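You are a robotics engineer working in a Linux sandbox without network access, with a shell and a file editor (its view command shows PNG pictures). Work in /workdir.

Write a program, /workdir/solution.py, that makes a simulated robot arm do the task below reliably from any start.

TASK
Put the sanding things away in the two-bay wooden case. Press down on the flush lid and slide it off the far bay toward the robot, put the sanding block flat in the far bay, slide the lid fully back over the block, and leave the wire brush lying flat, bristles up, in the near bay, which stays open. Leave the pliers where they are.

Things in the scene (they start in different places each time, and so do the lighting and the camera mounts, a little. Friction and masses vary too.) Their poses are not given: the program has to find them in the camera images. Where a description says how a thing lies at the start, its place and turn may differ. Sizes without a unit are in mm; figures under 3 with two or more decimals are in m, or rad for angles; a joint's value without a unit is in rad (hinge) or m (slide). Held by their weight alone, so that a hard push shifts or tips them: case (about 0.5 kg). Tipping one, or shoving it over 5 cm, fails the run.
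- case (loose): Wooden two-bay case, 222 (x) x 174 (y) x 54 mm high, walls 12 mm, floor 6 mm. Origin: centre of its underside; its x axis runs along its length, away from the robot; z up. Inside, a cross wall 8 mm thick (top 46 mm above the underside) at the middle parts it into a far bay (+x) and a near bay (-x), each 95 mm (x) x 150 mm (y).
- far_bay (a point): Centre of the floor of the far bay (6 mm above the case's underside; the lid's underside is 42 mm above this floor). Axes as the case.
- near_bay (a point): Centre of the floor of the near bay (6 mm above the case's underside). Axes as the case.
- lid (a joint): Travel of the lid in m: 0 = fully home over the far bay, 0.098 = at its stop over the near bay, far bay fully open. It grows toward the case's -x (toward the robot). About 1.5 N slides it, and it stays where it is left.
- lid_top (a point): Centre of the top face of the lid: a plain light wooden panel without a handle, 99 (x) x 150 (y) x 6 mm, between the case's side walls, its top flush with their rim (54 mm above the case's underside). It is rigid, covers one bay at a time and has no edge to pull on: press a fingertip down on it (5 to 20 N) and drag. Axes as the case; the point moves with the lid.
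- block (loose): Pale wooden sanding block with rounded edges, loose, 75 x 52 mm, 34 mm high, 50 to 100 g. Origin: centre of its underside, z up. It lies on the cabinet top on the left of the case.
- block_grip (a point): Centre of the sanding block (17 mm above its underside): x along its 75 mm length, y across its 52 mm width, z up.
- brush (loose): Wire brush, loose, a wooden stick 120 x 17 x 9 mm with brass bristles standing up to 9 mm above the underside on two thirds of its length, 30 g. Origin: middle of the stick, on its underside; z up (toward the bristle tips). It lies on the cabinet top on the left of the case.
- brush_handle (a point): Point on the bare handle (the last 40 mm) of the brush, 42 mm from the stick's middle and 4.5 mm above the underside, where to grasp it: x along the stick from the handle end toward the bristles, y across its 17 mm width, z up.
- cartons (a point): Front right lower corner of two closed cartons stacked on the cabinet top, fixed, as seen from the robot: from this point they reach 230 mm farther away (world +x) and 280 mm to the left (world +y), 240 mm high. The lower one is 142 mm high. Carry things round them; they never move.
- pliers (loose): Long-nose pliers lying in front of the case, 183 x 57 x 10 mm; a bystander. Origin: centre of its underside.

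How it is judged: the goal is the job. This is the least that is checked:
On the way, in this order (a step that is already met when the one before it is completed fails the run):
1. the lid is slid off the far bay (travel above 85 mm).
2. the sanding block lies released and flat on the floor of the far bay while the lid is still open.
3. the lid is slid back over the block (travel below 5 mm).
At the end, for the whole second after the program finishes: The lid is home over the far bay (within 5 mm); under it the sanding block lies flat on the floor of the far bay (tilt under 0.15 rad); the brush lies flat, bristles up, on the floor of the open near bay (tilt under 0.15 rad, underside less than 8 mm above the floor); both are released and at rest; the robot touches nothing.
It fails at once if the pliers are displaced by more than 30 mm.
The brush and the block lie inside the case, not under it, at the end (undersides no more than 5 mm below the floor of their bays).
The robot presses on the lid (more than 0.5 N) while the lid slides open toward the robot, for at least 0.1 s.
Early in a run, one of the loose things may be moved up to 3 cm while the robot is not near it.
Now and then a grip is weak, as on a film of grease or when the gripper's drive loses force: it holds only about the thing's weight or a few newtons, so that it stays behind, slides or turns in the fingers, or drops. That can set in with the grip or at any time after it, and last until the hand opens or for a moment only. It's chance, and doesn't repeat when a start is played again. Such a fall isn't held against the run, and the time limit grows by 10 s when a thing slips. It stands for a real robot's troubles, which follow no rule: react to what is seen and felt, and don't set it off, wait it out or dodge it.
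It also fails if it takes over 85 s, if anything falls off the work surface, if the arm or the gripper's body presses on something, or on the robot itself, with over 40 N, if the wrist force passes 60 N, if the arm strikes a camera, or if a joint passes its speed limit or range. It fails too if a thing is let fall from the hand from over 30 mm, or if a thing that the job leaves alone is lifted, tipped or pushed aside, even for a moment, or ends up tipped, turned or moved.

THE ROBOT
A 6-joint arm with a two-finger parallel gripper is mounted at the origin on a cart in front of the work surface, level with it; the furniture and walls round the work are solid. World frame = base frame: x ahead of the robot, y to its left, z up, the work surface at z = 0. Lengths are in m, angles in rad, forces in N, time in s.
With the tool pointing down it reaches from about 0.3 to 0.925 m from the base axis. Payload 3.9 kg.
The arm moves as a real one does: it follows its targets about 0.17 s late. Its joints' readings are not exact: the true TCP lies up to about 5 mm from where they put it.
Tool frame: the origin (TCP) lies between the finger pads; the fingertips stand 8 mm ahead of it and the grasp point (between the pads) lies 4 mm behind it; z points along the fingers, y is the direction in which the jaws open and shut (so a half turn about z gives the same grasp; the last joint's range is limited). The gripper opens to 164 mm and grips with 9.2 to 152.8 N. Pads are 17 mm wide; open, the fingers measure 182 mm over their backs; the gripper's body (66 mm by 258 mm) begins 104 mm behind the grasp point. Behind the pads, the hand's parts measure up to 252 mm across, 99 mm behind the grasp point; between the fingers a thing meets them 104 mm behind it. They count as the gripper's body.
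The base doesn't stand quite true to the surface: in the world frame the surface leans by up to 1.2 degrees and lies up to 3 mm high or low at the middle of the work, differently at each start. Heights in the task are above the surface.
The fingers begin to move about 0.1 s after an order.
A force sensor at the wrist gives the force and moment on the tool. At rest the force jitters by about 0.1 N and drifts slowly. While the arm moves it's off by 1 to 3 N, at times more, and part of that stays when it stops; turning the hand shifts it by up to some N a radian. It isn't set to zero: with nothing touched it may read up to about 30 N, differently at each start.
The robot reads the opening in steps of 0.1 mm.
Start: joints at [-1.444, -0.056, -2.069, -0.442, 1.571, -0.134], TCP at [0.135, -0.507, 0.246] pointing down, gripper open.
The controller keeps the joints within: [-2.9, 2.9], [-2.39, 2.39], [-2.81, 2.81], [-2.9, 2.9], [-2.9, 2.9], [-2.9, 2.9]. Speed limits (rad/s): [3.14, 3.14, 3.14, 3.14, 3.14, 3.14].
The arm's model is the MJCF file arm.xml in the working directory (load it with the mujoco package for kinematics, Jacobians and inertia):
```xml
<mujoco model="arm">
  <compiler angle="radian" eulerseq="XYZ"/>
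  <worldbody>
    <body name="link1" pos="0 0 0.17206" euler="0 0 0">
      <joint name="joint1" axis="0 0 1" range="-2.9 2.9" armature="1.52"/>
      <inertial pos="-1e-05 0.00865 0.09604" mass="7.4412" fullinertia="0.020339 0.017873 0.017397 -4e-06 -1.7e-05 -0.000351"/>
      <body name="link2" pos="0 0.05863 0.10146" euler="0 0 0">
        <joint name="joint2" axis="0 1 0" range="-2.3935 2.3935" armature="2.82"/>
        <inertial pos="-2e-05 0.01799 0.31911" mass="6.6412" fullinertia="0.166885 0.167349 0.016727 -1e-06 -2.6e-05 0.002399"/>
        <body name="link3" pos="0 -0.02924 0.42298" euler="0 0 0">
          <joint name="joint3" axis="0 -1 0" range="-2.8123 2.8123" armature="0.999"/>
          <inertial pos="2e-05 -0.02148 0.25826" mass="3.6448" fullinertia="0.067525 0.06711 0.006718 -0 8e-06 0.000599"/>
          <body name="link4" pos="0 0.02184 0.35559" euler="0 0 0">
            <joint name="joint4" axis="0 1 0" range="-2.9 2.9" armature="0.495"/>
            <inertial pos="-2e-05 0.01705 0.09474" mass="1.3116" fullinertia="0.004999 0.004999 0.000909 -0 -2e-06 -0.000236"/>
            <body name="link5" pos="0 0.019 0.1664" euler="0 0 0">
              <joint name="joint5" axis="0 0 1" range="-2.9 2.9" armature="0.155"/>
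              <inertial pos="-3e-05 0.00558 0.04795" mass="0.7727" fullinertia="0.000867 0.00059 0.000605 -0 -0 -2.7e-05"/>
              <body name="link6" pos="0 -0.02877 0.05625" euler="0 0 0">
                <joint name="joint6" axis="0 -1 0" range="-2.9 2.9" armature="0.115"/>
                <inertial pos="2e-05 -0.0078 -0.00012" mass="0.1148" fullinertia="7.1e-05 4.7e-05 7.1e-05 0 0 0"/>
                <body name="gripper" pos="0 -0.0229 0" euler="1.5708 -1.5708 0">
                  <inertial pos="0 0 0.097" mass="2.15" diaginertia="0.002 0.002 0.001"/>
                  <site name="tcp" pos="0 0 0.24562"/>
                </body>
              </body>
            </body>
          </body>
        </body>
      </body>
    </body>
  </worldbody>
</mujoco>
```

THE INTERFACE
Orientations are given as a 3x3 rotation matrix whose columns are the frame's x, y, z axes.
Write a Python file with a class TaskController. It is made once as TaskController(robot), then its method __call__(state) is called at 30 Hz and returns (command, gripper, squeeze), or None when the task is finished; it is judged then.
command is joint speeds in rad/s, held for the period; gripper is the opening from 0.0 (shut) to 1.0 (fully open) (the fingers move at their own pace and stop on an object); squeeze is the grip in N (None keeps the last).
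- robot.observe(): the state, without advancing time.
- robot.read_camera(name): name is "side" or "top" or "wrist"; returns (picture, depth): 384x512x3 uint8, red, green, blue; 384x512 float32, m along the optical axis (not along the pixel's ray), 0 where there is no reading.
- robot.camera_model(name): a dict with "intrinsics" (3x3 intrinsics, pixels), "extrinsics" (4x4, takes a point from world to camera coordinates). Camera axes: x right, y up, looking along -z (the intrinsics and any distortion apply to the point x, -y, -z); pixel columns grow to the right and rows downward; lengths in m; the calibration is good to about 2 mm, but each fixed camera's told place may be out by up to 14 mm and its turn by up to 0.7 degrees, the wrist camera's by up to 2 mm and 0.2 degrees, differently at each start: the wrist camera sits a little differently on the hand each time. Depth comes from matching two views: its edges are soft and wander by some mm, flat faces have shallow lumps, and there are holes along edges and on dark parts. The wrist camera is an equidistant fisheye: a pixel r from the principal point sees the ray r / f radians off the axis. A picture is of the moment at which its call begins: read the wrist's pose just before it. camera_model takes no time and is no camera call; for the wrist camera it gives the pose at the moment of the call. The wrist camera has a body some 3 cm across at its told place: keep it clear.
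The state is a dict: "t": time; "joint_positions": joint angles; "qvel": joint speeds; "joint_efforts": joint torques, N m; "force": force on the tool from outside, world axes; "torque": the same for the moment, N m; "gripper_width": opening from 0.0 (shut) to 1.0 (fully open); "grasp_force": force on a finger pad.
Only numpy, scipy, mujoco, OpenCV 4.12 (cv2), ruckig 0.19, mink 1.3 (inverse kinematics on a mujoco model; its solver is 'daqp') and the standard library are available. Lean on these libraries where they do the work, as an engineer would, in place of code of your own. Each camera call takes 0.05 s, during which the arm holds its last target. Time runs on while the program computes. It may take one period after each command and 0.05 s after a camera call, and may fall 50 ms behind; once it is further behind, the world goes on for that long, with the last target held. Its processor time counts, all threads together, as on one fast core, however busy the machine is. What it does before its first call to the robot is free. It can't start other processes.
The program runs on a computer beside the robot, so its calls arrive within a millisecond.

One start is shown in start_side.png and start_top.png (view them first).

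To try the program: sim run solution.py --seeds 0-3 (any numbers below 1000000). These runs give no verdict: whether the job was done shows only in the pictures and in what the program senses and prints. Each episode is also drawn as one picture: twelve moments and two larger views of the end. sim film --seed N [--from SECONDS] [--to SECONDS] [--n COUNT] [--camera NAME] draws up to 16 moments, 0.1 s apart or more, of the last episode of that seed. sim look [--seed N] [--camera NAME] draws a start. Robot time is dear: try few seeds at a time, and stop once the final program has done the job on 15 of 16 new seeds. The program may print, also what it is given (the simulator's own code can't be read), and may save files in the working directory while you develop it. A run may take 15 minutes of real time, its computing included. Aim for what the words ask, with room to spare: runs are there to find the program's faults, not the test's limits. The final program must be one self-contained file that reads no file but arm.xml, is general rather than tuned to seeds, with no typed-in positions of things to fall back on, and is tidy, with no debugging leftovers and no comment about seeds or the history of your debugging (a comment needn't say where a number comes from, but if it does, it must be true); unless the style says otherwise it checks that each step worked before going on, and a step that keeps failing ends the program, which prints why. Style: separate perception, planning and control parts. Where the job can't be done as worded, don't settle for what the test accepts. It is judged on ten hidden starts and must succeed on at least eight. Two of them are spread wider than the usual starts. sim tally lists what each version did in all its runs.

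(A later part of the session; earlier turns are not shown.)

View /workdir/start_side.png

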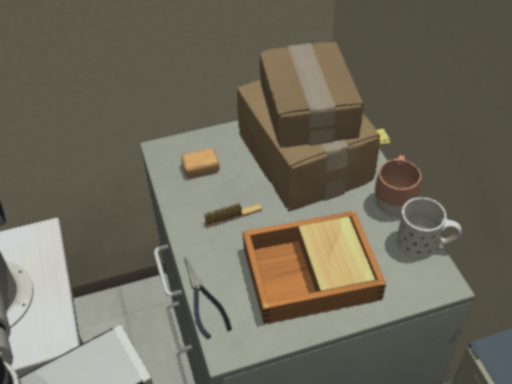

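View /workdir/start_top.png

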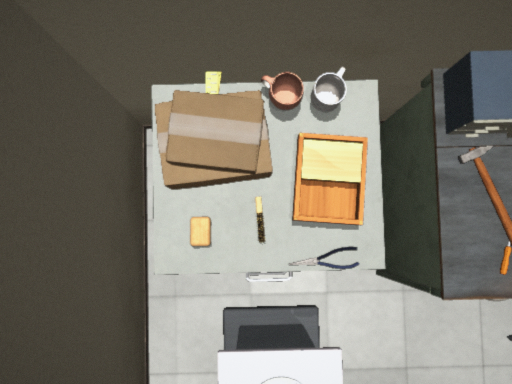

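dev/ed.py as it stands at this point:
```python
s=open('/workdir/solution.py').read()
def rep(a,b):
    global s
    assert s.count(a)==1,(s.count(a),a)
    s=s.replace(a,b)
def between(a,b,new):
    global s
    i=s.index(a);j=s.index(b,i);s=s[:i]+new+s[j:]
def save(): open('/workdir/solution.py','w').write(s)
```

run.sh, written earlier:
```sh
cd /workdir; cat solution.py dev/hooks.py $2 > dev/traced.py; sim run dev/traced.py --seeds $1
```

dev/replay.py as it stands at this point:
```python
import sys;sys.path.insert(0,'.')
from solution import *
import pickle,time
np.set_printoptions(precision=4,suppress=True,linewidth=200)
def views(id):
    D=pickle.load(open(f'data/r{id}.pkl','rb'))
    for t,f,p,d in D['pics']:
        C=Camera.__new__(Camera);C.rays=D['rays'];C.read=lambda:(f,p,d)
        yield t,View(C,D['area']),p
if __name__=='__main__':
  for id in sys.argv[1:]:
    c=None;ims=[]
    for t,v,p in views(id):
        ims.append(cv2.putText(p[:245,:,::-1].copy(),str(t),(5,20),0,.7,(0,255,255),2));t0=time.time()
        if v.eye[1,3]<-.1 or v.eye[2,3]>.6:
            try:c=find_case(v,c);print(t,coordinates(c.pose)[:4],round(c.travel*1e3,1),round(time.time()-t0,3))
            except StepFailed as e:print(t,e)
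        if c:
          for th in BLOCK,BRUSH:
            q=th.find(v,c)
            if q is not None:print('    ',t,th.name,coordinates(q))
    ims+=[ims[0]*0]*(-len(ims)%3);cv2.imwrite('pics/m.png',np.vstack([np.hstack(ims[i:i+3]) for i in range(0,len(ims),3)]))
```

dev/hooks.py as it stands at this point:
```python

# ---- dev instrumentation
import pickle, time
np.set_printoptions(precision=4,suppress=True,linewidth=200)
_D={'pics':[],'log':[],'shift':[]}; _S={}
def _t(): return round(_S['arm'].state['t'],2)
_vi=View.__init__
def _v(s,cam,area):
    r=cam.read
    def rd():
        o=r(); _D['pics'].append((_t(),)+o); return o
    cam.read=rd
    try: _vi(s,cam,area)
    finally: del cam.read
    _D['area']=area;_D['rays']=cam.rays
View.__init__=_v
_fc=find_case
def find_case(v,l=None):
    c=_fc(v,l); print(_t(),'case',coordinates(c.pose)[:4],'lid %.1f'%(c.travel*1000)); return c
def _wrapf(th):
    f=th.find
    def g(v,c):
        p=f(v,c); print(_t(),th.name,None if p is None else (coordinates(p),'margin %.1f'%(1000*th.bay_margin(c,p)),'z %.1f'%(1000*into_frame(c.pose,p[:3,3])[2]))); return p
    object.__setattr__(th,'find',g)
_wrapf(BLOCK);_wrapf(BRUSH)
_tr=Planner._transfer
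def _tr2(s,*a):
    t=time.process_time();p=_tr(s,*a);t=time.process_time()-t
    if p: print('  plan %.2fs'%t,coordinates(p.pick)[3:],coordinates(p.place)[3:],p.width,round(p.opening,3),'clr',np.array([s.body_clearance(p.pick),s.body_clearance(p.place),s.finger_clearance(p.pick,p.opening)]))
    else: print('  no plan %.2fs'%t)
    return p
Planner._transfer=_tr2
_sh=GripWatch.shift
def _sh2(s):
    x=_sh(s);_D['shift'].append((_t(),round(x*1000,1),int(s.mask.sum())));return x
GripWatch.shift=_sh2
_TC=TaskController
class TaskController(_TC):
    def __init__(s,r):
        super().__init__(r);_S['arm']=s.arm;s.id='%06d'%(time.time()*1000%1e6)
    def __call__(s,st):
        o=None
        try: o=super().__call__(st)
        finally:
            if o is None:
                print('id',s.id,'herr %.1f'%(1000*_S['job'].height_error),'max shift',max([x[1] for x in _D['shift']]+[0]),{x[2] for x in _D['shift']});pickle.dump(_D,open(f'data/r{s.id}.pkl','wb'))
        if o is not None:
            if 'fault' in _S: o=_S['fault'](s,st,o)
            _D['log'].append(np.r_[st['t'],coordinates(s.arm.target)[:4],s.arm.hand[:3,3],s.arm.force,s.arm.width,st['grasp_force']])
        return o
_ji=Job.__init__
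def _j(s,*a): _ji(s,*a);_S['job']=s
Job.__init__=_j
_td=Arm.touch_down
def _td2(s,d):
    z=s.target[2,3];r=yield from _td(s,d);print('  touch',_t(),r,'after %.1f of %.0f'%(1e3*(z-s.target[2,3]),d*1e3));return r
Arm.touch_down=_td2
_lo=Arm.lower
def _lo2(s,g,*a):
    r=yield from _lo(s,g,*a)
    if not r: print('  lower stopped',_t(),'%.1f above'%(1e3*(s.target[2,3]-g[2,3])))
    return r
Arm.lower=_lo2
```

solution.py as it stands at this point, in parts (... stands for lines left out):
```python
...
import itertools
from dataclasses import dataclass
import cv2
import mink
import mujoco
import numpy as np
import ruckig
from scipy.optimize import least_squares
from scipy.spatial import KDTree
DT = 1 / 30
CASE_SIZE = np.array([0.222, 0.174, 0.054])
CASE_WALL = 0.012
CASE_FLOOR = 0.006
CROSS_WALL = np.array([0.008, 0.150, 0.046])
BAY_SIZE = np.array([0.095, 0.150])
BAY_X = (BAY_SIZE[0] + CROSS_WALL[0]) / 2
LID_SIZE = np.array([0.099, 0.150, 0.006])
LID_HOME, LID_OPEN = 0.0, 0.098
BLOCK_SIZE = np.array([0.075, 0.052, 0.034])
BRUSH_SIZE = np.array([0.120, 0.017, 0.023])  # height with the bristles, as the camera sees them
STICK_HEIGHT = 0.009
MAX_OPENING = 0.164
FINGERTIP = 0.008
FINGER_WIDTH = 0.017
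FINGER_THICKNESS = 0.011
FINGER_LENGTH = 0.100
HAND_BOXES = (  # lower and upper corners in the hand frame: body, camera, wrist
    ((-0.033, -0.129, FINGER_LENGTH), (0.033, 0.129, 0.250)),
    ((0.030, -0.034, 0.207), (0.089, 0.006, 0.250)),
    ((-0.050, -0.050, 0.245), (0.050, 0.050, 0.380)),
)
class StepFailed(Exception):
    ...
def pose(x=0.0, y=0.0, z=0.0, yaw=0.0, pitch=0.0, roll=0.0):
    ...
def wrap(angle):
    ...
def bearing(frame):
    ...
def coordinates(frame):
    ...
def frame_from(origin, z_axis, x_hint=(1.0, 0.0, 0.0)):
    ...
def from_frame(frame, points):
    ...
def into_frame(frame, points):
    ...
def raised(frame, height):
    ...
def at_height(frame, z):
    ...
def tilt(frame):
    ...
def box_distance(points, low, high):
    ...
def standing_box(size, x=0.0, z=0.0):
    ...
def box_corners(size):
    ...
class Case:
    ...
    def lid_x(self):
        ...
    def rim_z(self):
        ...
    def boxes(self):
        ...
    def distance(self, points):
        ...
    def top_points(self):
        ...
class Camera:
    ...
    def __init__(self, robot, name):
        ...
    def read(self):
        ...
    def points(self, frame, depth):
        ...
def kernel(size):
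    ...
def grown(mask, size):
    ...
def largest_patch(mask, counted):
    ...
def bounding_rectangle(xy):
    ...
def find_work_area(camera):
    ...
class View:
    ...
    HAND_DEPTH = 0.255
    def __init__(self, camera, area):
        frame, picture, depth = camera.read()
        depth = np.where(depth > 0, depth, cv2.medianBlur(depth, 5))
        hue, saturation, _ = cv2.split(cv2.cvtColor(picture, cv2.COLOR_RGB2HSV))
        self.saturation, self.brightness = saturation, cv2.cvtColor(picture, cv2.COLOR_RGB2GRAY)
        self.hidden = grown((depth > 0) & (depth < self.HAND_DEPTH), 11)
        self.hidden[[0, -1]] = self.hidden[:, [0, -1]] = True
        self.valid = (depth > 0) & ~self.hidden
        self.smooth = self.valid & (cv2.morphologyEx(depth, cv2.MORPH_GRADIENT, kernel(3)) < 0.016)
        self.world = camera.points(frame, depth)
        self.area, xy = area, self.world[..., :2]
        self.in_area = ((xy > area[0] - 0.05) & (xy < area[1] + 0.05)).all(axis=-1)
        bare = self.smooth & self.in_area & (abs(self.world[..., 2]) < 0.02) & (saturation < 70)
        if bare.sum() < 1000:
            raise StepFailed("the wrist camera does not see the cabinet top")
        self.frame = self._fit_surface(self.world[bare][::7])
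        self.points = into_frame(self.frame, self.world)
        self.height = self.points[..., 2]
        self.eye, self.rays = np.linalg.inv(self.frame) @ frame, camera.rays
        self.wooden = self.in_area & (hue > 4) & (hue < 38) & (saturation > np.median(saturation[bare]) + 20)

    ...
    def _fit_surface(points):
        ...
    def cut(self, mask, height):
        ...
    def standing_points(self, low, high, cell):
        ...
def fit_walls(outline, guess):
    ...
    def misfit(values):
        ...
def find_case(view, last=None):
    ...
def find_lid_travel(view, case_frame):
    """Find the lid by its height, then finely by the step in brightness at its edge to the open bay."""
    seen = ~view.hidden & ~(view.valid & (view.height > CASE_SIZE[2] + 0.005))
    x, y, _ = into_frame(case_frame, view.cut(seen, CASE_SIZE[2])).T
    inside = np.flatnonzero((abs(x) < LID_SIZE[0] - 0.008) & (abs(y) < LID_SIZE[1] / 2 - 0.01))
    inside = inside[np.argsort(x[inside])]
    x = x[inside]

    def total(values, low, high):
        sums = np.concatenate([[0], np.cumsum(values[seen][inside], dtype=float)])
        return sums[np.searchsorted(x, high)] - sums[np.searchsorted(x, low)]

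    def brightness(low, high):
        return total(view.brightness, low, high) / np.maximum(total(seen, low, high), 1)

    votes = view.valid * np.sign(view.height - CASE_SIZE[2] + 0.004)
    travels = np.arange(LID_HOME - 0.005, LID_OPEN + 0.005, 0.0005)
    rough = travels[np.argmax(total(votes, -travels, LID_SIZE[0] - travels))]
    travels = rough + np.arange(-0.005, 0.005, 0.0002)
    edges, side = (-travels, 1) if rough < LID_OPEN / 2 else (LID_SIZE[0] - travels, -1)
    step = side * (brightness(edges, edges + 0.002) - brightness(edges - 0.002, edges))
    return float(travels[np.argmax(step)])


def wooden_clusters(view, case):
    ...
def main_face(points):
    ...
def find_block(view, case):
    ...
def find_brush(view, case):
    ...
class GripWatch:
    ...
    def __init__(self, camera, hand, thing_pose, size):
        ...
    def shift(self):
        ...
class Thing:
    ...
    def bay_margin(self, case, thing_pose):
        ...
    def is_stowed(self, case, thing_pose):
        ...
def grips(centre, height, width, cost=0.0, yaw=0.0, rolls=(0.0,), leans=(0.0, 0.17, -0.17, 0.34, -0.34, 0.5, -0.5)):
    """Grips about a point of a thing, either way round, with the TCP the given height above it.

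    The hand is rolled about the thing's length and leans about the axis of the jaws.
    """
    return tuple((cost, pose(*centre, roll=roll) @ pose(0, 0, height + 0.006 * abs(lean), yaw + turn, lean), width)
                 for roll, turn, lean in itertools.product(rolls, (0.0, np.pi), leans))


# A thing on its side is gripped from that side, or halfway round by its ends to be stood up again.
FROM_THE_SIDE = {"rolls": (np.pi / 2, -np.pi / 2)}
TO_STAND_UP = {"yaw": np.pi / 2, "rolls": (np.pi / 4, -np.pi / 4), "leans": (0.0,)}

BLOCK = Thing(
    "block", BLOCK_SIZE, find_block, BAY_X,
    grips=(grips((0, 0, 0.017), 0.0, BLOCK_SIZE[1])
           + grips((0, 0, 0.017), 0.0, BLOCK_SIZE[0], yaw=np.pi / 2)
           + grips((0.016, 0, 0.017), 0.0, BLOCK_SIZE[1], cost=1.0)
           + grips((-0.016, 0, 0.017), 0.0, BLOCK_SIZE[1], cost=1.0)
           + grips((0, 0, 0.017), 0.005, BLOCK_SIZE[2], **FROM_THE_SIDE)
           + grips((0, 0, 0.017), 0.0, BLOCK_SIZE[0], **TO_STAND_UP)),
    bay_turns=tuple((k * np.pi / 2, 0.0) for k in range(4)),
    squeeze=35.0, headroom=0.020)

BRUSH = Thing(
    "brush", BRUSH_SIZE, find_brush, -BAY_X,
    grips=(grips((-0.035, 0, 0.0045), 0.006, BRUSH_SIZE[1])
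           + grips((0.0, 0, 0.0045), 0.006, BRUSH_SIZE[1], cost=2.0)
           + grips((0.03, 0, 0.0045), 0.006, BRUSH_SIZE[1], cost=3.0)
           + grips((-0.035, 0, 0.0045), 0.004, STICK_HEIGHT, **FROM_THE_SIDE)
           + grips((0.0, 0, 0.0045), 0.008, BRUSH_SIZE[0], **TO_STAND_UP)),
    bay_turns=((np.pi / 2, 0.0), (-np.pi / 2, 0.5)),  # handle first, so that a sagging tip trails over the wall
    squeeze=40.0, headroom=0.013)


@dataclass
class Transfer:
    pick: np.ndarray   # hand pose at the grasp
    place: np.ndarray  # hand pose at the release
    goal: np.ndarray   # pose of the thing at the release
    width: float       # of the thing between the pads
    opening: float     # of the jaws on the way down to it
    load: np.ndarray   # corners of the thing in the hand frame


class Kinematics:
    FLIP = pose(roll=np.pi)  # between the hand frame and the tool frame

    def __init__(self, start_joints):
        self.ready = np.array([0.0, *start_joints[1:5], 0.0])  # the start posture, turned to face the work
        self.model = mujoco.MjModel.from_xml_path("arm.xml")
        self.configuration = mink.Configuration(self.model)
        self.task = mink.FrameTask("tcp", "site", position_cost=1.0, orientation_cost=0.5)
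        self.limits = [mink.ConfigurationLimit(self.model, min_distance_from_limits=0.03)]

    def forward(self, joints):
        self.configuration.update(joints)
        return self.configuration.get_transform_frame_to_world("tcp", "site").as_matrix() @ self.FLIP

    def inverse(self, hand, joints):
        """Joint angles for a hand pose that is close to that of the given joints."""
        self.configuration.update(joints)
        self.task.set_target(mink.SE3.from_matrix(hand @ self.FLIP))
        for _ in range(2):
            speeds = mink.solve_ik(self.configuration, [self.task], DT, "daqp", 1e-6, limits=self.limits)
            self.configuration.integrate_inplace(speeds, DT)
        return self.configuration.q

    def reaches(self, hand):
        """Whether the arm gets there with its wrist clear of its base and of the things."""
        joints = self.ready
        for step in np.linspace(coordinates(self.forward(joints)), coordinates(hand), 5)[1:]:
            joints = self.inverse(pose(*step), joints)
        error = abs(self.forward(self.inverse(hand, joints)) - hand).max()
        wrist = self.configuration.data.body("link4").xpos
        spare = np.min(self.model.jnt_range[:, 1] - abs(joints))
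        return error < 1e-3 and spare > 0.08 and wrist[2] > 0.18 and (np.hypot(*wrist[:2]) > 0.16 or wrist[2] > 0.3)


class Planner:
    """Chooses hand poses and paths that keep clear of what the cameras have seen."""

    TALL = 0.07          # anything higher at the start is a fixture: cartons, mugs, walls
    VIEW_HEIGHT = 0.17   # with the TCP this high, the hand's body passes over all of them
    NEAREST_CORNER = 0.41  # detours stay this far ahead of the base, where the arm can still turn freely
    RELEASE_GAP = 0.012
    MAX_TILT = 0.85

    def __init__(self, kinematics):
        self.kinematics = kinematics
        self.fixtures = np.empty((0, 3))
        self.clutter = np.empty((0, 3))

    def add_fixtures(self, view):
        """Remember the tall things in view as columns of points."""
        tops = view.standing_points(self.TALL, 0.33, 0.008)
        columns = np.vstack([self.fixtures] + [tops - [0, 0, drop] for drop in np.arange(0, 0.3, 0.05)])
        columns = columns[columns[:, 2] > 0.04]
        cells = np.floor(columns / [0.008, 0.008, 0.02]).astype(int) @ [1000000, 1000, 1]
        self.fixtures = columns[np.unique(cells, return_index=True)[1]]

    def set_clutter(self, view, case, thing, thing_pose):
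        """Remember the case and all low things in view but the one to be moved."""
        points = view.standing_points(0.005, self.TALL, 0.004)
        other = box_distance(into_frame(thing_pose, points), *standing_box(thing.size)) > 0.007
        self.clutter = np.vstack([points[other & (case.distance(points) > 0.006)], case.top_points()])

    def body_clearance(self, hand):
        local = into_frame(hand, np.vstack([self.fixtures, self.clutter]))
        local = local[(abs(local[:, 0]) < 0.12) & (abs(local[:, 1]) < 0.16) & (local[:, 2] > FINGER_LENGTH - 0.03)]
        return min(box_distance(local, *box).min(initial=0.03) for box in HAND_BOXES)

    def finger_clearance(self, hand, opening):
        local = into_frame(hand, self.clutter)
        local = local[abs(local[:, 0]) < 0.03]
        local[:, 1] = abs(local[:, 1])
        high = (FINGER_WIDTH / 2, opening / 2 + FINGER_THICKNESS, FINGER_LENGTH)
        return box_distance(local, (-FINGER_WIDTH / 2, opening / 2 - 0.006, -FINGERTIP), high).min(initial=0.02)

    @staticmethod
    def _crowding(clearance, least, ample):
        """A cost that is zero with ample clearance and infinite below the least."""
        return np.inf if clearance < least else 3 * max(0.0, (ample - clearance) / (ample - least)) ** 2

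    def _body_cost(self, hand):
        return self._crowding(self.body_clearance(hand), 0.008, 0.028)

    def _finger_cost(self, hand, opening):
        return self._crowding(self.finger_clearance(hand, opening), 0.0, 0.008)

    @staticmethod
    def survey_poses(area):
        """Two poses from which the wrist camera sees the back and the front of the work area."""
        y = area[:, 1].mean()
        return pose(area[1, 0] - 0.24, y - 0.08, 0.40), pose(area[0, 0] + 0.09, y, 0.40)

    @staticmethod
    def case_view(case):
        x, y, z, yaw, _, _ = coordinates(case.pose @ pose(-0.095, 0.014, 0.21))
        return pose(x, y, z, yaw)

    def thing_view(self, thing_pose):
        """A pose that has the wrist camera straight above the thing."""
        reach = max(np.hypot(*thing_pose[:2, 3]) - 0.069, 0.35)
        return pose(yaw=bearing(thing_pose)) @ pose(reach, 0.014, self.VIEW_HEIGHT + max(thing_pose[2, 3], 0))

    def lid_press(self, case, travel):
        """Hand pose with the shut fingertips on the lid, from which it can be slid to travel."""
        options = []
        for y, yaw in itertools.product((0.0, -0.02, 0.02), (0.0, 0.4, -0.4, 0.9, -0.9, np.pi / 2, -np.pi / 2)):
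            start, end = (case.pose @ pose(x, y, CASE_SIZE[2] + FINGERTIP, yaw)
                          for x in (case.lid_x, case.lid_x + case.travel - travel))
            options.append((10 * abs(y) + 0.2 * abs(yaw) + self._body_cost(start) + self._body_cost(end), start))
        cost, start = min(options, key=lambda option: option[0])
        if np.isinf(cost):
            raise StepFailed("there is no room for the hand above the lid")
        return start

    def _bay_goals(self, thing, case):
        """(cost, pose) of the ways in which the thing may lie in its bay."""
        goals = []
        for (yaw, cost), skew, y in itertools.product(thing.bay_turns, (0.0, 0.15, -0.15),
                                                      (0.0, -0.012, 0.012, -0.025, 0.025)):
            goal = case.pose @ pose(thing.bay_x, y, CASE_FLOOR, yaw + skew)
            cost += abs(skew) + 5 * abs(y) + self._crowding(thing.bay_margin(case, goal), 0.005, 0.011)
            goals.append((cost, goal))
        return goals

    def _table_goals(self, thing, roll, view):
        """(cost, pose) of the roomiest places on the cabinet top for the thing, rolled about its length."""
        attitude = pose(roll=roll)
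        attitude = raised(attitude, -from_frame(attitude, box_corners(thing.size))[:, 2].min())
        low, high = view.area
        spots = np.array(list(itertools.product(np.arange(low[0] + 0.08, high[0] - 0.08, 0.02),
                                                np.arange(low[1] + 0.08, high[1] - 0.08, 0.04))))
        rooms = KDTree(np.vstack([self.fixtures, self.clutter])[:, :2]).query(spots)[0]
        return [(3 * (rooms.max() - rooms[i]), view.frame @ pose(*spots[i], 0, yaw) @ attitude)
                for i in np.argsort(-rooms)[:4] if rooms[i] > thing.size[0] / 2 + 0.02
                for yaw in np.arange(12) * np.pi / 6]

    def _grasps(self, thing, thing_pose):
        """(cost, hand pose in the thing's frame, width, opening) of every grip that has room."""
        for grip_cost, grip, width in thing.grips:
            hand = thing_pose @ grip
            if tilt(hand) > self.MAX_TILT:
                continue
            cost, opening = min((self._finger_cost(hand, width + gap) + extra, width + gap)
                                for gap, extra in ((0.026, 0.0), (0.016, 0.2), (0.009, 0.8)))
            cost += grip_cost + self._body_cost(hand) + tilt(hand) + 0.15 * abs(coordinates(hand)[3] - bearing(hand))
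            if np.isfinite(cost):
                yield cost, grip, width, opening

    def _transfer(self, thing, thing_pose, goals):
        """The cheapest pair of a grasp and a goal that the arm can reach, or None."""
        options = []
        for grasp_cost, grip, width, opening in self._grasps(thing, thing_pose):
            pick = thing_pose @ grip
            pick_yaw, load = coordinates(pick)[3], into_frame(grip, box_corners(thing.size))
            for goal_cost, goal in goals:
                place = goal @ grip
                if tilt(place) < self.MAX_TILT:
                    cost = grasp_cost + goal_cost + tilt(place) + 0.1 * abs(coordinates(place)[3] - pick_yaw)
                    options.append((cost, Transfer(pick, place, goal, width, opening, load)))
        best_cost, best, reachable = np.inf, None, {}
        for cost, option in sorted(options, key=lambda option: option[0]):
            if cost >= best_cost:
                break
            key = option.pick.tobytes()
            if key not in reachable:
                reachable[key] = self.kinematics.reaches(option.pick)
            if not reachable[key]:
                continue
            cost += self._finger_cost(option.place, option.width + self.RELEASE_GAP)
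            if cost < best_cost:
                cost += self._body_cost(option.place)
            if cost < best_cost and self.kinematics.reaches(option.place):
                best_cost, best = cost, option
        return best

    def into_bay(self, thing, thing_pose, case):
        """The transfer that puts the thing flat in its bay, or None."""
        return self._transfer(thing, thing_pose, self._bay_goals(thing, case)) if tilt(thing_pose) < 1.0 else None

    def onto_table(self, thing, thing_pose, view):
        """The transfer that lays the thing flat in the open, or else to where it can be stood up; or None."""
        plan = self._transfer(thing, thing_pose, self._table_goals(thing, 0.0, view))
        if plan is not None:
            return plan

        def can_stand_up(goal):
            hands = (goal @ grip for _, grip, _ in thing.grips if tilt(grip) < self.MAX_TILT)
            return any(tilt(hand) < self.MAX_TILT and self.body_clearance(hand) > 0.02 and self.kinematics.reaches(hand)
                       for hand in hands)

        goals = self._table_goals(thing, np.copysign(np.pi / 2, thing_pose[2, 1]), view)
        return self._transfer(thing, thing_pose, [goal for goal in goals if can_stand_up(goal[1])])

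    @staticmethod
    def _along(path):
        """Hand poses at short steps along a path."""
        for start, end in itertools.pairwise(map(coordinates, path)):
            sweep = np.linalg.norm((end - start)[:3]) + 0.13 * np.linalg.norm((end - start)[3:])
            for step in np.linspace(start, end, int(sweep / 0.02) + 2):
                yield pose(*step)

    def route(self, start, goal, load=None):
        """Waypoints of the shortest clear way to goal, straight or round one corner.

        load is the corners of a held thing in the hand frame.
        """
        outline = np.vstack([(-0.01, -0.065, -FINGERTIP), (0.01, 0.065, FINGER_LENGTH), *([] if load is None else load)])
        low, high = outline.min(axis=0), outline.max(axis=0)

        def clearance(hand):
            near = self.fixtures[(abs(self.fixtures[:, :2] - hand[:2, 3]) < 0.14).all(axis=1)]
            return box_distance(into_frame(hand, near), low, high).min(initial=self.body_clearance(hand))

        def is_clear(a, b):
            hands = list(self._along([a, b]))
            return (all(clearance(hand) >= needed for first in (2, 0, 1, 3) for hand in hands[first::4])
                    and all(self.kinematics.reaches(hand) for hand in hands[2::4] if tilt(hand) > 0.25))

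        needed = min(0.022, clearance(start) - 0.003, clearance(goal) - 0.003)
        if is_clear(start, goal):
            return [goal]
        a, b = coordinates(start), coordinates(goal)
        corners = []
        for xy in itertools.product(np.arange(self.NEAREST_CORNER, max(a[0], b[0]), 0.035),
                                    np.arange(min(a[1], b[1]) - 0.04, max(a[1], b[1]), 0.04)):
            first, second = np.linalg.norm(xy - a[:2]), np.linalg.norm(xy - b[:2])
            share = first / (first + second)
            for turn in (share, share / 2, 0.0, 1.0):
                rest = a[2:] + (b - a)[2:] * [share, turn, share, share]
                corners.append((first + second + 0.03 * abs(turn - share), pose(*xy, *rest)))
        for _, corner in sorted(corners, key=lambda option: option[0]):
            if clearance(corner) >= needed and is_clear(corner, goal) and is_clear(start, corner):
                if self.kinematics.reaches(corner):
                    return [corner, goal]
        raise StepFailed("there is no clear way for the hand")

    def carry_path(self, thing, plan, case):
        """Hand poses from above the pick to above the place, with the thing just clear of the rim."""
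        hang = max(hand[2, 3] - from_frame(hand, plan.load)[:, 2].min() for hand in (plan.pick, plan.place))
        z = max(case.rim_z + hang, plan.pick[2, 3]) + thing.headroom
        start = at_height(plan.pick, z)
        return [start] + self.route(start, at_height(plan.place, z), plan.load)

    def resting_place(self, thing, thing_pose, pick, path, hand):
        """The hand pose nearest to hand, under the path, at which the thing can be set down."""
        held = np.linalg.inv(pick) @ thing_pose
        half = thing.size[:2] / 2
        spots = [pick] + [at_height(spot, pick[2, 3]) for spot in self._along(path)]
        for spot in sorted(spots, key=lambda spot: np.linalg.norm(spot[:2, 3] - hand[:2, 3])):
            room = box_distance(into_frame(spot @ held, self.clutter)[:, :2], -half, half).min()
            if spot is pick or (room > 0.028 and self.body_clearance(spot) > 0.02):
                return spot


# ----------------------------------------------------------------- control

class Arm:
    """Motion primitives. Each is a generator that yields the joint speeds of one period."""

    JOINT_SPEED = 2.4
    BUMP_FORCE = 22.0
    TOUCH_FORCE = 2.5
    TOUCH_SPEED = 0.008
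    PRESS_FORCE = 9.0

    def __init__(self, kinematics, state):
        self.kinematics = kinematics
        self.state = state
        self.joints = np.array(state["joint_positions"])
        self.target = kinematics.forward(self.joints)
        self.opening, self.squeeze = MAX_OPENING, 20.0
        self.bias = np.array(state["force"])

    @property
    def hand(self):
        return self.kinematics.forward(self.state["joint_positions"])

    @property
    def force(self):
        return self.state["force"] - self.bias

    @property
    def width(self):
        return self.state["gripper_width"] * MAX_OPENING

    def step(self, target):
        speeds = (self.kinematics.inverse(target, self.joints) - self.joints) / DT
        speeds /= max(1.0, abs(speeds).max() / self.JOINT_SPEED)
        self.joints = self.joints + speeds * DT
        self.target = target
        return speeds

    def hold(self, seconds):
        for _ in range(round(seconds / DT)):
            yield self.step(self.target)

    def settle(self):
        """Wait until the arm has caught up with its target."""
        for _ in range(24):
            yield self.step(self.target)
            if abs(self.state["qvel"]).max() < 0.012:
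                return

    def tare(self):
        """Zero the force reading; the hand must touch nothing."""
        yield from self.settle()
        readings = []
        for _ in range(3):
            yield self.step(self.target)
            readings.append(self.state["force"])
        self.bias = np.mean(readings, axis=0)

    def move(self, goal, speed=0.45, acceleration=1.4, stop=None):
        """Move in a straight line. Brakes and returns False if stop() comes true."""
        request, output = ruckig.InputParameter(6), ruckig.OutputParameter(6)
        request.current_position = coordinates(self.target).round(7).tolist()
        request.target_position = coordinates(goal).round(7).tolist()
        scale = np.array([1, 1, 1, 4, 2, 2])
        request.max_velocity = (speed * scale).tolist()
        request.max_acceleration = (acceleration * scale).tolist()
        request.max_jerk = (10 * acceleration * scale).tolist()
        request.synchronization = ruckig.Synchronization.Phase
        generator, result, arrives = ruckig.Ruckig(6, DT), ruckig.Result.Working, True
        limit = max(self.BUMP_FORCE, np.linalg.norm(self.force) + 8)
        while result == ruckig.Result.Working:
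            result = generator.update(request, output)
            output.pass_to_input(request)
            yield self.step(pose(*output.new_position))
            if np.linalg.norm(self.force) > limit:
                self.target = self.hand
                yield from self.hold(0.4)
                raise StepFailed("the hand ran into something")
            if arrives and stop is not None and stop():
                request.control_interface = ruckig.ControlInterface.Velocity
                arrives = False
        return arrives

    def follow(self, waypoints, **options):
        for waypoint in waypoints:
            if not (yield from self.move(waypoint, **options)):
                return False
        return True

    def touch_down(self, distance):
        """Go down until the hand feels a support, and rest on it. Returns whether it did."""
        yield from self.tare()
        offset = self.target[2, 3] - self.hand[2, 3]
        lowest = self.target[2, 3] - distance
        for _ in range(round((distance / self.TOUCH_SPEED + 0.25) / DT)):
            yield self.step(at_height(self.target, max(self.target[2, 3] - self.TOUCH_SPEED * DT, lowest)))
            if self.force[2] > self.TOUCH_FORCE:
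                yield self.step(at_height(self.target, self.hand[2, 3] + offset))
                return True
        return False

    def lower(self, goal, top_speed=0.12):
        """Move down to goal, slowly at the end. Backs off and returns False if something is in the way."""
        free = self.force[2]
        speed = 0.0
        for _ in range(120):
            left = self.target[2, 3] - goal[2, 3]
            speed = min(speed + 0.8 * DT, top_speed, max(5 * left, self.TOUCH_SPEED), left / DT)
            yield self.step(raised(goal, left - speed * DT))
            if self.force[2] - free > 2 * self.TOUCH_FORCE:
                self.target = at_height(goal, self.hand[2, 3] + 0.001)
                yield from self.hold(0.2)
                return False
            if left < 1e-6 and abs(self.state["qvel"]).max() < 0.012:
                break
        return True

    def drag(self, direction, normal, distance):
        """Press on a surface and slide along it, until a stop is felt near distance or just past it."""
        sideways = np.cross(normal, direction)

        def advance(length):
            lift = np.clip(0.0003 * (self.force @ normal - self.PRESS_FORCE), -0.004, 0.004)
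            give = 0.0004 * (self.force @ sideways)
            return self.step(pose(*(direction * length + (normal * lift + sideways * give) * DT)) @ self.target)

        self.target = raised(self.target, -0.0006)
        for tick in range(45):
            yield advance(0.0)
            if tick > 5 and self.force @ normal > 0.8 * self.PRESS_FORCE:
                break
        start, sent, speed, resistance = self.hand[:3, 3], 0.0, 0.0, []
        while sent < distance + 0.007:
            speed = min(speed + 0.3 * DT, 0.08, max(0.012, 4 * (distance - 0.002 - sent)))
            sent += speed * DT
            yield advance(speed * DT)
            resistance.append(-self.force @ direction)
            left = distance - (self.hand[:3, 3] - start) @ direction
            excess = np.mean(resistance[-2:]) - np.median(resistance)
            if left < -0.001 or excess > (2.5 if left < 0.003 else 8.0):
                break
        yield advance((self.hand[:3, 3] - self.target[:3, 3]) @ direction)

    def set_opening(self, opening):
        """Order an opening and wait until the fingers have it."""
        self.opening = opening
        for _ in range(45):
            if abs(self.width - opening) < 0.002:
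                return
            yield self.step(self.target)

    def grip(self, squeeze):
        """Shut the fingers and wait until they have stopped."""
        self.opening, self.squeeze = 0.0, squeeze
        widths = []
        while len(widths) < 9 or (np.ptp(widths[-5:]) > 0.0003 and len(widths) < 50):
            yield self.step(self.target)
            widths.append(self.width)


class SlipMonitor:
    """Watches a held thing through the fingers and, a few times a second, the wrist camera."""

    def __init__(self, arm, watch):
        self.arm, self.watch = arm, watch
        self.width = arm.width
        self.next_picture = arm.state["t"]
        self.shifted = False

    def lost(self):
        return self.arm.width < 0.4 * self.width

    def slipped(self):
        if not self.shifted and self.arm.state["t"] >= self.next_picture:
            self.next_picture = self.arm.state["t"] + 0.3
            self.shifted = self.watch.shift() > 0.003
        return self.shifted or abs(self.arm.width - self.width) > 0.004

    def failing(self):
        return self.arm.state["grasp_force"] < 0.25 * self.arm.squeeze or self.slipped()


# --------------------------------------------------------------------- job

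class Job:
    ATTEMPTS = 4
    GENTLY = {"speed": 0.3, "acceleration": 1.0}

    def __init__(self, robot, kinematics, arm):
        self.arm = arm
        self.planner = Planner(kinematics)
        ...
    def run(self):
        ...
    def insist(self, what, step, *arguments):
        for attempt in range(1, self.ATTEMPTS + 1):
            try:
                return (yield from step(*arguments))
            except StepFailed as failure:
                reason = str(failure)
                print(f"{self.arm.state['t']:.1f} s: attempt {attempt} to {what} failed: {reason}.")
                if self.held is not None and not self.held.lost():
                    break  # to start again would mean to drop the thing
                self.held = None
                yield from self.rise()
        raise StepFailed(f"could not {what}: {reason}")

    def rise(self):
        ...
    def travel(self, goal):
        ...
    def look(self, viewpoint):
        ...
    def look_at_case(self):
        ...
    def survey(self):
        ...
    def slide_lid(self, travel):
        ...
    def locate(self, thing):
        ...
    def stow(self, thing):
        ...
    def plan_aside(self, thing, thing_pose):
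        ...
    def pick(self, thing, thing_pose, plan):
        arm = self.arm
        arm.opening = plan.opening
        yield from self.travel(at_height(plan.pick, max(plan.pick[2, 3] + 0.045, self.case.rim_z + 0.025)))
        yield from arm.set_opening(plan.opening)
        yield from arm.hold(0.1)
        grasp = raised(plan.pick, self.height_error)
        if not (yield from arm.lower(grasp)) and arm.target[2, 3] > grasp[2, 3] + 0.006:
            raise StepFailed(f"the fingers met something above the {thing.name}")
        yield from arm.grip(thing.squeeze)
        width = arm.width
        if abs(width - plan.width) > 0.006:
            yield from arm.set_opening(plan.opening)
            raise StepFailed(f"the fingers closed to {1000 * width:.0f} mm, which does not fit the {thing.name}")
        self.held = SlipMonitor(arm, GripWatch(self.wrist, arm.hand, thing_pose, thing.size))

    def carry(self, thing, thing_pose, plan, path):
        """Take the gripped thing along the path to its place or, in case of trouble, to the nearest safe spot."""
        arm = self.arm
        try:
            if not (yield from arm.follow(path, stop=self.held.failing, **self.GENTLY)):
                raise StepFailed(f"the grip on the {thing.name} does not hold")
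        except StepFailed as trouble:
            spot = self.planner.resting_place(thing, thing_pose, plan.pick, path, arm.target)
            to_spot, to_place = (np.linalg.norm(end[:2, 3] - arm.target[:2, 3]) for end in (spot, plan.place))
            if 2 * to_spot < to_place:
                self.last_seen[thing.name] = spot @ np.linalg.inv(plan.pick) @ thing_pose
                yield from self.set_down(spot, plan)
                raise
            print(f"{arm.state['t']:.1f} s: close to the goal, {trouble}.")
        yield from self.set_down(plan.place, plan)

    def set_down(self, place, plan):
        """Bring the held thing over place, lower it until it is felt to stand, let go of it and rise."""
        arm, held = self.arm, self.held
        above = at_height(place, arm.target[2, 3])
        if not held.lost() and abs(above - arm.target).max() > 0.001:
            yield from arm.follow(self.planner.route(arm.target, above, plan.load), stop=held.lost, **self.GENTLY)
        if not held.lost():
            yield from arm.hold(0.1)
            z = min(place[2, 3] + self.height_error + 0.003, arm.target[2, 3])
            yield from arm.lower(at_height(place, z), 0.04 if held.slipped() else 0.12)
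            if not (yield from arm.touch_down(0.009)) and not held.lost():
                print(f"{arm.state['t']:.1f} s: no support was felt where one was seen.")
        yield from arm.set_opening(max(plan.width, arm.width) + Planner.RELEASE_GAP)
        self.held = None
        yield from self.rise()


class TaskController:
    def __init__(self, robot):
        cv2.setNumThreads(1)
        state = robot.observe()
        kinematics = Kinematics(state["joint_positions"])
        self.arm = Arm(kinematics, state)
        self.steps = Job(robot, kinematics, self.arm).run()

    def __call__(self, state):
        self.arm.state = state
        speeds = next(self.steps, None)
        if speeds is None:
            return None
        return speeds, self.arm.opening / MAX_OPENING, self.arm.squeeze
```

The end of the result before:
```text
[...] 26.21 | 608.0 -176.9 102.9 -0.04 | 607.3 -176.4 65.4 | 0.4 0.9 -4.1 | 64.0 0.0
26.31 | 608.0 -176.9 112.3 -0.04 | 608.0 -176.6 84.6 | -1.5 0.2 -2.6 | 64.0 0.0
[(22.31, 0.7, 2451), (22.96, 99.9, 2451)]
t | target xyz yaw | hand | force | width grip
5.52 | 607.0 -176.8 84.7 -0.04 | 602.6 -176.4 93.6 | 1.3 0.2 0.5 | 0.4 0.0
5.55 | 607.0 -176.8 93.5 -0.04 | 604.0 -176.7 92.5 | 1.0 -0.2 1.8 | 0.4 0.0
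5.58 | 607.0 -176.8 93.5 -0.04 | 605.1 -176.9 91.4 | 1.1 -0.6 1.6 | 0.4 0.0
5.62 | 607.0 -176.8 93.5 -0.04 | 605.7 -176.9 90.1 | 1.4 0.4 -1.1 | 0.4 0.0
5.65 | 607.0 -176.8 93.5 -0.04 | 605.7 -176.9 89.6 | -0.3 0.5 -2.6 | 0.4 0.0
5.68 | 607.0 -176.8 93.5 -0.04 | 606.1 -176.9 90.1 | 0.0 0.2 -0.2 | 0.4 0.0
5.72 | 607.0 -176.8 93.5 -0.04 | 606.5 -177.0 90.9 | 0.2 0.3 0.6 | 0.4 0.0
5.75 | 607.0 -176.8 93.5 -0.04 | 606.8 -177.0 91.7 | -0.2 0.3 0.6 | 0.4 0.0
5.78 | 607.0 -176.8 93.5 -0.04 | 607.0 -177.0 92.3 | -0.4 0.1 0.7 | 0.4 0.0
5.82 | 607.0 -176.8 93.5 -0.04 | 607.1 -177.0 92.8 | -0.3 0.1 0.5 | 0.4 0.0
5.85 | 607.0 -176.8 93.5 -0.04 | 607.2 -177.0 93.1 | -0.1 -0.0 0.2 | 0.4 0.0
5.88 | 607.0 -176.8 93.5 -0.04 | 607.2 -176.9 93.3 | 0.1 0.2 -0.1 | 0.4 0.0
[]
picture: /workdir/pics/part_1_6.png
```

```bash
cd /workdir/dev; python - <<'E'
from ed import *
rep('''        self.saturation, self.brightness = saturation, cv2.cvtColor(picture, cv2.COLOR_RGB2GRAY)
''','''        self.saturation, self.brightness = saturation, cv2.cvtColor(picture, cv2.COLOR_RGB2GRAY)
        self.paleness = picture[..., 2]  # blue: plenty in pale wood, little in orange wood however it is lit
''')
rep('by the step in brightness at its edge','by the step in colour at its edge')
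rep('''    def brightness(low, high):
        return total(view.brightness,''','''    def paleness(low, high):
        return total(view.paleness,''')
rep('(brightness(edges, edges + 0.002) - brightness(edges','(paleness(edges, edges + 0.002) - paleness(edges')
rep('''    def lower(self, goal, top_speed=0.12):''','''    def lower(self, goal, top_speed=0.12, stop=None):''')
rep('''        free = self.force[2]
        speed = 0.0
        for _ in range(120):
''','''        yield from self.settle()
        free, speed = self.force[2], 0.0
        for _ in range(150):
''')
rep('''            if self.force[2] - free > 2 * self.TOUCH_FORCE:''','''            if self.force[2] - free > self.OBSTACLE_FORCE or (stop is not None and stop()):''')
rep('''Backs off and returns False if something is in the way."""''','''Returns False if it meets something or stop() comes true."""''')
rep('''    TOUCH_FORCE = 2.5
''','''    OBSTACLE_FORCE = 5.5
    TOUCH_FORCE = 2.5
''')
between('    def grip(self, squeeze)','class SlipMonitor','''    def grip(self, squeeze):
        """Shut the fingers on what is between them."""
        self.opening, self.squeeze = 0.0, squeeze
        yield from self.hold(0.15)
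        yield from self.await_fingers()

    def await_fingers(self):
        """Wait until the fingers have stopped moving."""
        widths = []
        while len(widths) < 5 or (np.ptp(widths[-5:]) > 0.0003 and len(widths) < 45):
            yield self.step(self.target)
            widths.append(self.width)


''')
between('    def resting_place','# ---------------------------------------------------------------- control'[:10],'''    def resting_place(self, plan, path, hand, table):
        """The hand pose nearest to hand, under the path, at which the held thing can be set down."""
        spots = [raised(spot, -into_frame(table, from_frame(spot, plan.load))[:, 2].min()) for spot in self._along(path)]
        low, high = plan.load[:, :2].min(axis=0), plan.load[:, :2].max(axis=0)
        for spot in sorted([plan.pick] + spots[1:], key=lambda spot: np.linalg.norm(spot[:2, 3] - hand[:2, 3])):
            room = box_distance(into_frame(spot, self.clutter)[:, :2], low, high).min()
            if spot is plan.pick or (room > 0.028 and self.body_clearance(spot) > 0.02 and self.kinematics.reaches(spot)):
                return spot


''')
between('    def carry(self','class TaskController','''    def carry(self, thing, thing_pose, plan, path):
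        """Take the gripped thing along the path to its place or, in case of trouble, to the nearest safe spot."""
        arm, held = self.arm, self.held
        try:
            if not (yield from arm.follow(path, stop=held.failing, **self.GENTLY)):
                raise StepFailed(f"the grip on the {thing.name} is weak")
        except StepFailed as trouble:
            yield from arm.await_fingers()
            in_hand = np.linalg.inv(plan.pick) @ thing_pose
            if held.lost():
                self.last_seen[thing.name] = at_height(arm.target @ in_hand, thing_pose[2, 3])
                raise StepFailed(f"the {thing.name} slipped out of the fingers") from trouble
            centre = into_frame(self.case.pose, (arm.target @ in_hand)[:3, 3])
            if (abs(centre[:2]) > CASE_SIZE[:2] / 2).any() or arm.target[2, 3] < path[0][2, 3] - 0.005:
                spot = self.planner.resting_place(plan, path, arm.target, self.view.frame)
                self.last_seen[thing.name] = spot @ in_hand
                yield from self.set_down(spot, plan)
                raise
            print(f"{arm.state['t']:.1f} s: over the case, {trouble}; going on to the goal.")
        yield from self.set_down(plan.place, plan)

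    def set_down(self, place, plan):
        """Bring the held thing over place, lower it until it is felt to stand, let go of it and rise."""
        arm, held = self.arm, self.held
        if abs(at_height(place, arm.target[2, 3]) - arm.target).max() > 0.001:
            start = arm.target
            if held.slipped() and np.linalg.norm(place[:2, 3] - start[:2, 3]) > 0.02:
                start = raised(start, 0.012)  # it may hang lower than it did
            path = [start] + self.planner.route(start, at_height(place, start[2, 3]), plan.load)
            yield from arm.follow(path, stop=held.lost, **self.GENTLY)
        if not held.lost():
            if held.slipped():
                arm.squeeze = 15.0  # lets the support turn the thing flat again between the pads
            z = min(place[2, 3] + self.height_error + 0.003, arm.target[2, 3])
            yield from arm.lower(at_height(place, z), 0.05 if held.slipped() else 0.12, stop=held.lost)
        if not held.lost():
            if not (yield from arm.touch_down(0.009)):
                print(f"{arm.state['t']:.1f} s: no support was felt where one was seen.")
        if not held.lost():
            yield from arm.set_opening(max(plan.width, arm.width) + Planner.RELEASE_GAP)
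        self.held = None
        yield from self.rise()


''')
rep('''        yield from arm.hold(0.1)
        grasp =''','''        grasp =''')
rep('ATTEMPTS = 4','ATTEMPTS = 5')
rep('''self.held is not None and not self.held.lost():
                    break  # to start again would mean to drop the thing
''','''self.held is not None and not self.held.lost():
                    break  # starting again would drop the thing
''')
save()
E
cd ..; grep -n "^# ---" solution.py; for i in 258563 258590 258542 258556 180157 180224 180121; do python dev/replay.py $i | grep -v '^ ' | awk '{printf "%s ",$(NF-1)}'; echo; done
```

```bash
cd /workdir; bash dev/run.sh 4,5,7,8 | grep -v ' case '
```

```text
51:# ---------------------------------------------------------------- geometry
122:# -------------------------------------------------------------- perception
429:# ---------------------------------------------------------------- planning
751:# ----------------------------------------------------------------- control
939:# --------------------------------------------------------------------- job
-0.5 0.6 0.2 0.9 97.8 97.8 97.8 97.9 -0.6 -0.0 -0.1 -0.3 -0.8 -0.9 -0.6 -0.8 -0.1 -0.4 
1.8 2.1 2.1 2.5 97.4 79.7 79.8 79.7 79.8 82.9 82.9 -1.0 -0.5 -0.7 -0.4 -0.2 -0.0 -0.0 
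-0.5 6.5 7.0 97.0 97.5 97.5 98.2 -0.5 -0.5 -0.4 -0.2 -0.6 
2.0 5.3 3.6 97.5 97.7 99.1 97.0 97.0 0.2 -0.0 0.7 -0.1 0.1 
-1.2 1.2 0.9 97.8 97.8 97.8 0.1 -0.0 -0.0 
2.5 1.7 2.5 97.9 97.9 98.0 -0.8 -0.3 -0.4 
5.6 4.9 7.8 98.0 97.6 98.1 0.2 -0.4 -0.4
```

```text
seed 4: stopped at 19.96 s: the program stopped with an error, or used up its computing time (19.96 s, 0.21 s of it while the program computed)
  peaks (forces smoothed over 0.04 s; joint_speed as a share of its limit): {'wrist_N': 11.14, 'joint_speed': 0.74}
  printed:
    Traceback (most recent call last):
      File "/workdir/dev/traced.py", line 1195, in __call__
        try: o=super().__call__(st)
               ~~~~~~~~~~~~~~~~^^^^
      File "/workdir/dev/traced.py", line 1149, in __call__
        speeds = next(self.steps, None)
      File "/workdir/dev/traced.py", line 958, in run
        yield from self.insist("put the block away", self.stow, BLOCK)
      File "/workdir/dev/traced.py", line 969, in insist
        return (yield from step(*arguments))
                ^^^^^^^^^^^^^^^^^^^^^^^^^^^
      File "/workdir/dev/traced.py", line 1062, in stow
        yield from self.carry(thing, thing_pose, plan, path)
      File "/workdir/dev/traced.py", line 1114, in carry
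        yield from self.set_down(plan.place, plan)
      File "/workdir/dev/traced.py", line 1129, in set_down
        yield from arm.lower(at_height(place, z), 0.05 if held.slipped() else 0.12, stop=held.lost)
                   ~~~~~~~~~^^^^^^^^^^^^^^^^^^^^^^^^^^^^^^^^^^^^^^^^^^^^^^^^^^^^^^^^^^^^^^^^^^^^^^^
    TypeError: _lo2() got an unexpected keyword argument 'stop'
    3.2 block (array([ 0.5018,  0.1519,  0.0059, -0.6464,  0.0015, -0.007 ]), 'margin -256.4', 'z -0.7')
    3.2 brush (array([ 0.4245, -0.0225,  0.0066, -3.1303, -0.0054,  0.0046]), 'margin -153.3', 'z -1.2')
      touch 7.72 True after 6.6 of 16
    13.47 block (array([ 0.4954,  0.1701,  0.0057, -0.6234,  0.002 , -0.0044]), 'margin -275.5', 'z 0.5')
      plan 0.04s [-0.621 -0.498 -0.005] [-0.1557 -0.4954 -0.0082] 0.052 0.078 clr [0.03 0.03 0.02]
    id 759040 herr -1.6 max shift 0.7 {2014}
seed 5: stopped at 18.89 s: the program stopped with an error, or used up its computing time (18.89 s, 0.09 s of it while the program computed)
  peaks (forces smoothed over 0.04 s; joint_speed as a share of its limit): {'wrist_N': 11.05, 'joint_speed': 0.69}
  printed:
    Traceback (most recent call last):
      File "/workdir/dev/traced.py", line 1195, in __call__
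        try: o=super().__call__(st)
               ~~~~~~~~~~~~~~~~^^^^
      File "/workdir/dev/traced.py", line 1149, in __call__
        speeds = next(self.steps, None)
      File "/workdir/dev/traced.py", line 958, in run
        yield from self.insist("put the block away", self.stow, BLOCK)
      File "/workdir/dev/traced.py", line 969, in insist
        return (yield from step(*arguments))
                ^^^^^^^^^^^^^^^^^^^^^^^^^^^
      File "/workdir/dev/traced.py", line 1062, in stow
        yield from self.carry(thing, thing_pose, plan, path)
      File "/workdir/dev/traced.py", line 1114, in carry
        yield from self.set_down(plan.place, plan)
      File "/workdir/dev/traced.py", line 1129, in set_down
        yield from arm.lower(at_height(place, z), 0.05 if held.slipped() else 0.12, stop=held.lost)
                   ~~~~~~~~~^^^^^^^^^^^^^^^^^^^^^^^^^^^^^^^^^^^^^^^^^^^^^^^^^^^^^^^^^^^^^^^^^^^^^^^
    TypeError: _lo2() got an unexpected keyword argument 'stop'
    3.33 block (array([ 0.5071,  0.0137,  0.0002, -0.2708, -0.0029,  0.0167]), 'margin -141.4', 'z -0.7')
    3.33 brush (array([ 0.4158,  0.1794,  0.0018,  2.5789, -0.002 , -0.0168]), 'margin -280.9', 'z -1.0')
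      touch 7.73 True after 6.1 of 16
    13.28 block (array([ 0.5065,  0.0147,  0.001 , -0.2921, -0.0025,  0.0171]), 'margin -139.7', 'z 0.5')
      plan 0.06s [-0.2951 -0.1724  0.0174] [-0.0844 -0.1754  0.0141] 0.052 0.078 clr [0.03 0.03 0.02]
    id 759042 herr -1.1 max shift 0.7 {2300}
seed 7: stopped at 19.57 s: the program stopped with an error, or used up its computing time (19.57 s, 0.12 s of it while the program computed)
  peaks (forces smoothed over 0.04 s; joint_speed as a share of its limit): {'wrist_N': 11.17, 'joint_speed': 0.42}
  printed:
    Traceback (most recent call last):
      File "/workdir/dev/traced.py", line 1195, in __call__
        try: o=super().__call__(st)
               ~~~~~~~~~~~~~~~~^^^^
      File "/workdir/dev/traced.py", line 1149, in __call__
        speeds = next(self.steps, None)
      File "/workdir/dev/traced.py", line 958, in run
        yield from self.insist("put the block away", self.stow, BLOCK)
      File "/workdir/dev/traced.py", line 969, in insist
        return (yield from step(*arguments))
                ^^^^^^^^^^^^^^^^^^^^^^^^^^^
      File "/workdir/dev/traced.py", line 1062, in stow
        yield from self.carry(thing, thing_pose, plan, path)
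      File "/workdir/dev/traced.py", line 1114, in carry
        yield from self.set_down(plan.place, plan)
      File "/workdir/dev/traced.py", line 1129, in set_down
        yield from arm.lower(at_height(place, z), 0.05 if held.slipped() else 0.12, stop=held.lost)
                   ~~~~~~~~~^^^^^^^^^^^^^^^^^^^^^^^^^^^^^^^^^^^^^^^^^^^^^^^^^^^^^^^^^^^^^^^^^^^^^^^
    TypeError: _lo2() got an unexpected keyword argument 'stop'
    3.4 block (array([ 0.4804,  0.1296,  0.0055,  0.2262, -0.017 ,  0.0102]), 'margin -214.9', 'z -0.4')
    3.4 brush (array([ 0.5094,  0.0301,  0.0051,  2.6718,  0.0065, -0.0187]), 'margin -111.4', 'z 0.1')
      touch 7.97 True after 7.2 of 16
    13.65 block (array([ 0.4786,  0.1321,  0.0061,  0.1808, -0.0177,  0.0125]), 'margin -218.6', 'z 0.8')
      plan 0.06s [ 0.1808 -0.0177  0.0125] [-0.1018 -0.0128  0.0134] 0.052 0.078 clr [0.03   0.0267 0.02  ]
    id 759038 herr -2.2 max shift 0.7 {2568}
seed 8: stopped at 20.02 s: the program stopped with an error, or used up its computing time (20.02 s, 0.13 s of it while the program computed)
  peaks (forces smoothed over 0.04 s; joint_speed as a share of its limit): {'wrist_N': 10.98, 'joint_speed': 0.68}
  printed:
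    Traceback (most recent call last):
      File "/workdir/dev/traced.py", line 1195, in __call__
        try: o=super().__call__(st)
               ~~~~~~~~~~~~~~~~^^^^
      File "/workdir/dev/traced.py", line 1149, in __call__
        speeds = next(self.steps, None)
      File "/workdir/dev/traced.py", line 958, in run
        yield from self.insist("put the block away", self.stow, BLOCK)
      File "/workdir/dev/traced.py", line 969, in insist
        return (yield from step(*arguments))
                ^^^^^^^^^^^^^^^^^^^^^^^^^^^
      File "/workdir/dev/traced.py", line 1062, in stow
        yield from self.carry(thing, thing_pose, plan, path)
      File "/workdir/dev/traced.py", line 1114, in carry
        yield from self.set_down(plan.place, plan)
      File "/workdir/dev/traced.py", line 1129, in set_down
        yield from arm.lower(at_height(place, z), 0.05 if held.slipped() else 0.12, stop=held.lost)
                   ~~~~~~~~~^^^^^^^^^^^^^^^^^^^^^^^^^^^^^^^^^^^^^^^^^^^^^^^^^^^^^^^^^^^^^^^^^^^^^^^
    TypeError: _lo2() got an unexpected keyword argument 'stop'
    3.17 block (array([ 0.5025,  0.0701,  0.0076, -0.0295,  0.0003, -0.0052]), 'margin -205.0', 'z -1.0')
    3.17 brush (array([0.4601, 0.1666, 0.007 , 2.9028, 0.0008, 0.0051]), 'margin -303.1', 'z -1.1')
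      touch 8.17 True after 11.0 of 16
    13.98 block (array([ 0.5017,  0.0743,  0.0066, -0.0719, -0.0009, -0.0037]), 'margin -216.8', 'z 0.8')
      plan 0.06s [-0.0712 -0.1709 -0.0038] [ 0.1229 -0.1688 -0.0076] 0.052 0.078 clr [0.03 0.03 0.02]
    id 759031 herr -6.0 max shift 0.7 {2355}
seed 4 drawn, picture: /workdir/pics/film_15_4.png
seed 5 drawn, picture: /workdir/pics/film_15_5.png
seed 7 drawn, picture: /workdir/pics/film_15_7.png
seed 8 drawn, picture: /workdir/pics/film_15_8.png
4 run
```

```bash
cd /workdir; sed -i 's/def _lo2(s,g,\*a):/def _lo2(s,g,*a,**k):/; s/_lo(s,g,\*a)/_lo(s,g,*a,**k)/' dev/hooks.py
cat > dev/he.py <<'E'
from replay import *
for id,he in [('759031',-6),('759038',-2.2),('759042',-1.1),('180224',1.8),('180121',-4.2),('180157',-3.8)]:
    D=pickle.load(open(f'data/r{id}.pkl','rb'));L=np.array(D['log']);print(id,he)
    for t,f,p,d in D['pics'][1:5]:
        r=L[np.argmin(abs(L[:,0]-t+.03))];H=pose(*r[5:8],r[4]);X=np.linalg.inv(H)@f
        P=from_frame(X,D['rays']*d[...,None]);k=(d>.2)&(d<.26)&(abs(P[...,1])<.06)&(abs(P[...,0])<.02)&(cv2.morphologyEx(d,cv2.MORPH_GRADIENT,kernel(3))<.015)
        print('  ',t,X[:3,3]*1e3,'fingers',k.sum(),np.median(P[k][:,0])*1e3 if k.any() else 0,np.percentile(P[k][:,1],[3,97]).mean()*1e3 if k.any() else 0)
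E
python dev/he.py
```

```text
759031 -6
   3.17 [ 68.7097 -14.0387 227.1678] fingers 212 8.511800146196183 -0.21285856723079383
   4.52 [ 68.6412 -13.9222 227.1643] fingers 224 8.583495967625966 -0.312758372811181
   12.57 [ 68.9085 -14.1256 227.1968] fingers 246 8.440165973755285 -0.6860891849533169
   13.98 [ 68.6603 -14.1665 227.1735] fingers 308 7.85971716057364 -0.4400579507947214
759038 -2.2
   3.4 [ 68.7595 -14.0684 227.1504] fingers 178 8.302390882459473 -0.4569938538986351
   4.75 [ 68.6595 -14.0393 227.1458] fingers 215 8.072207746233774 -0.3832648378105778
   12.27 [ 68.9525 -14.1632 227.1773] fingers 210 8.131759819431466 -0.39579496890051896
   13.65 [ 68.6746 -14.0182 227.157 ] fingers 309 7.662136906967973 -0.43068059845682155
759042 -1.1
   3.33 [ 68.6164 -14.0414 227.1633] fingers 145 9.992673522575075 -0.6933670319311963
   4.68 [ 68.5604 -13.9576 227.1922] fingers 182 9.835364606275174 -0.9592573334203706
   12.03 [ 68.845  -14.118  227.2288] fingers 195 9.588950265288602 -0.9313207996418646
   13.28 [ 68.6123 -13.9839 227.1985] fingers 244 8.94316737841322 -1.57477321579191
180224 1.8
   3.3 [ 68.7452 -14.0655 227.1461] fingers 247 7.237803352419178 0.827756076718192
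   4.62 [ 68.691  -13.9536 227.1379] fingers 264 7.361081175483949 0.9349462627703462
   11.27 [ 68.9981 -14.1306 227.178 ] fingers 267 7.3691179736971595 1.0456303045345239
   12.88 [ 68.8143 -14.1778 227.1629] fingers 291 6.328587357664562 0.24176265701116723
180121 -4.2
   3.2 [ 68.6884 -14.0294 227.1458] fingers 209 8.490121326726143 -0.9744759745835526
   4.58 [ 68.7192 -14.0027 227.1445] fingers 247 8.327591492292667 -1.2238457295512926
   12.07 [ 68.8922 -14.1797 227.2049] fingers 237 8.664576233432323 -1.1395503295203113
   13.72 [ 68.6111 -13.981  227.1799] fingers 267 8.31466032144009 -0.8576889673510314
180157 -3.8
   3.3 [ 68.5658 -14.0343 227.1972] fingers 197 7.246759335019913 -1.2654953685787722
   4.62 [ 68.4709 -14.0163 227.1925] fingers 284 7.069612463049549 -1.0080567214568368
   11.97 [ 68.8019 -14.1023 227.2468] fingers 261 7.606183160338315 -1.0813893197059885
   13.45 [ 68.4586 -13.993  227.2039] fingers 233 6.770465760979547 -1.4265534186816802
```

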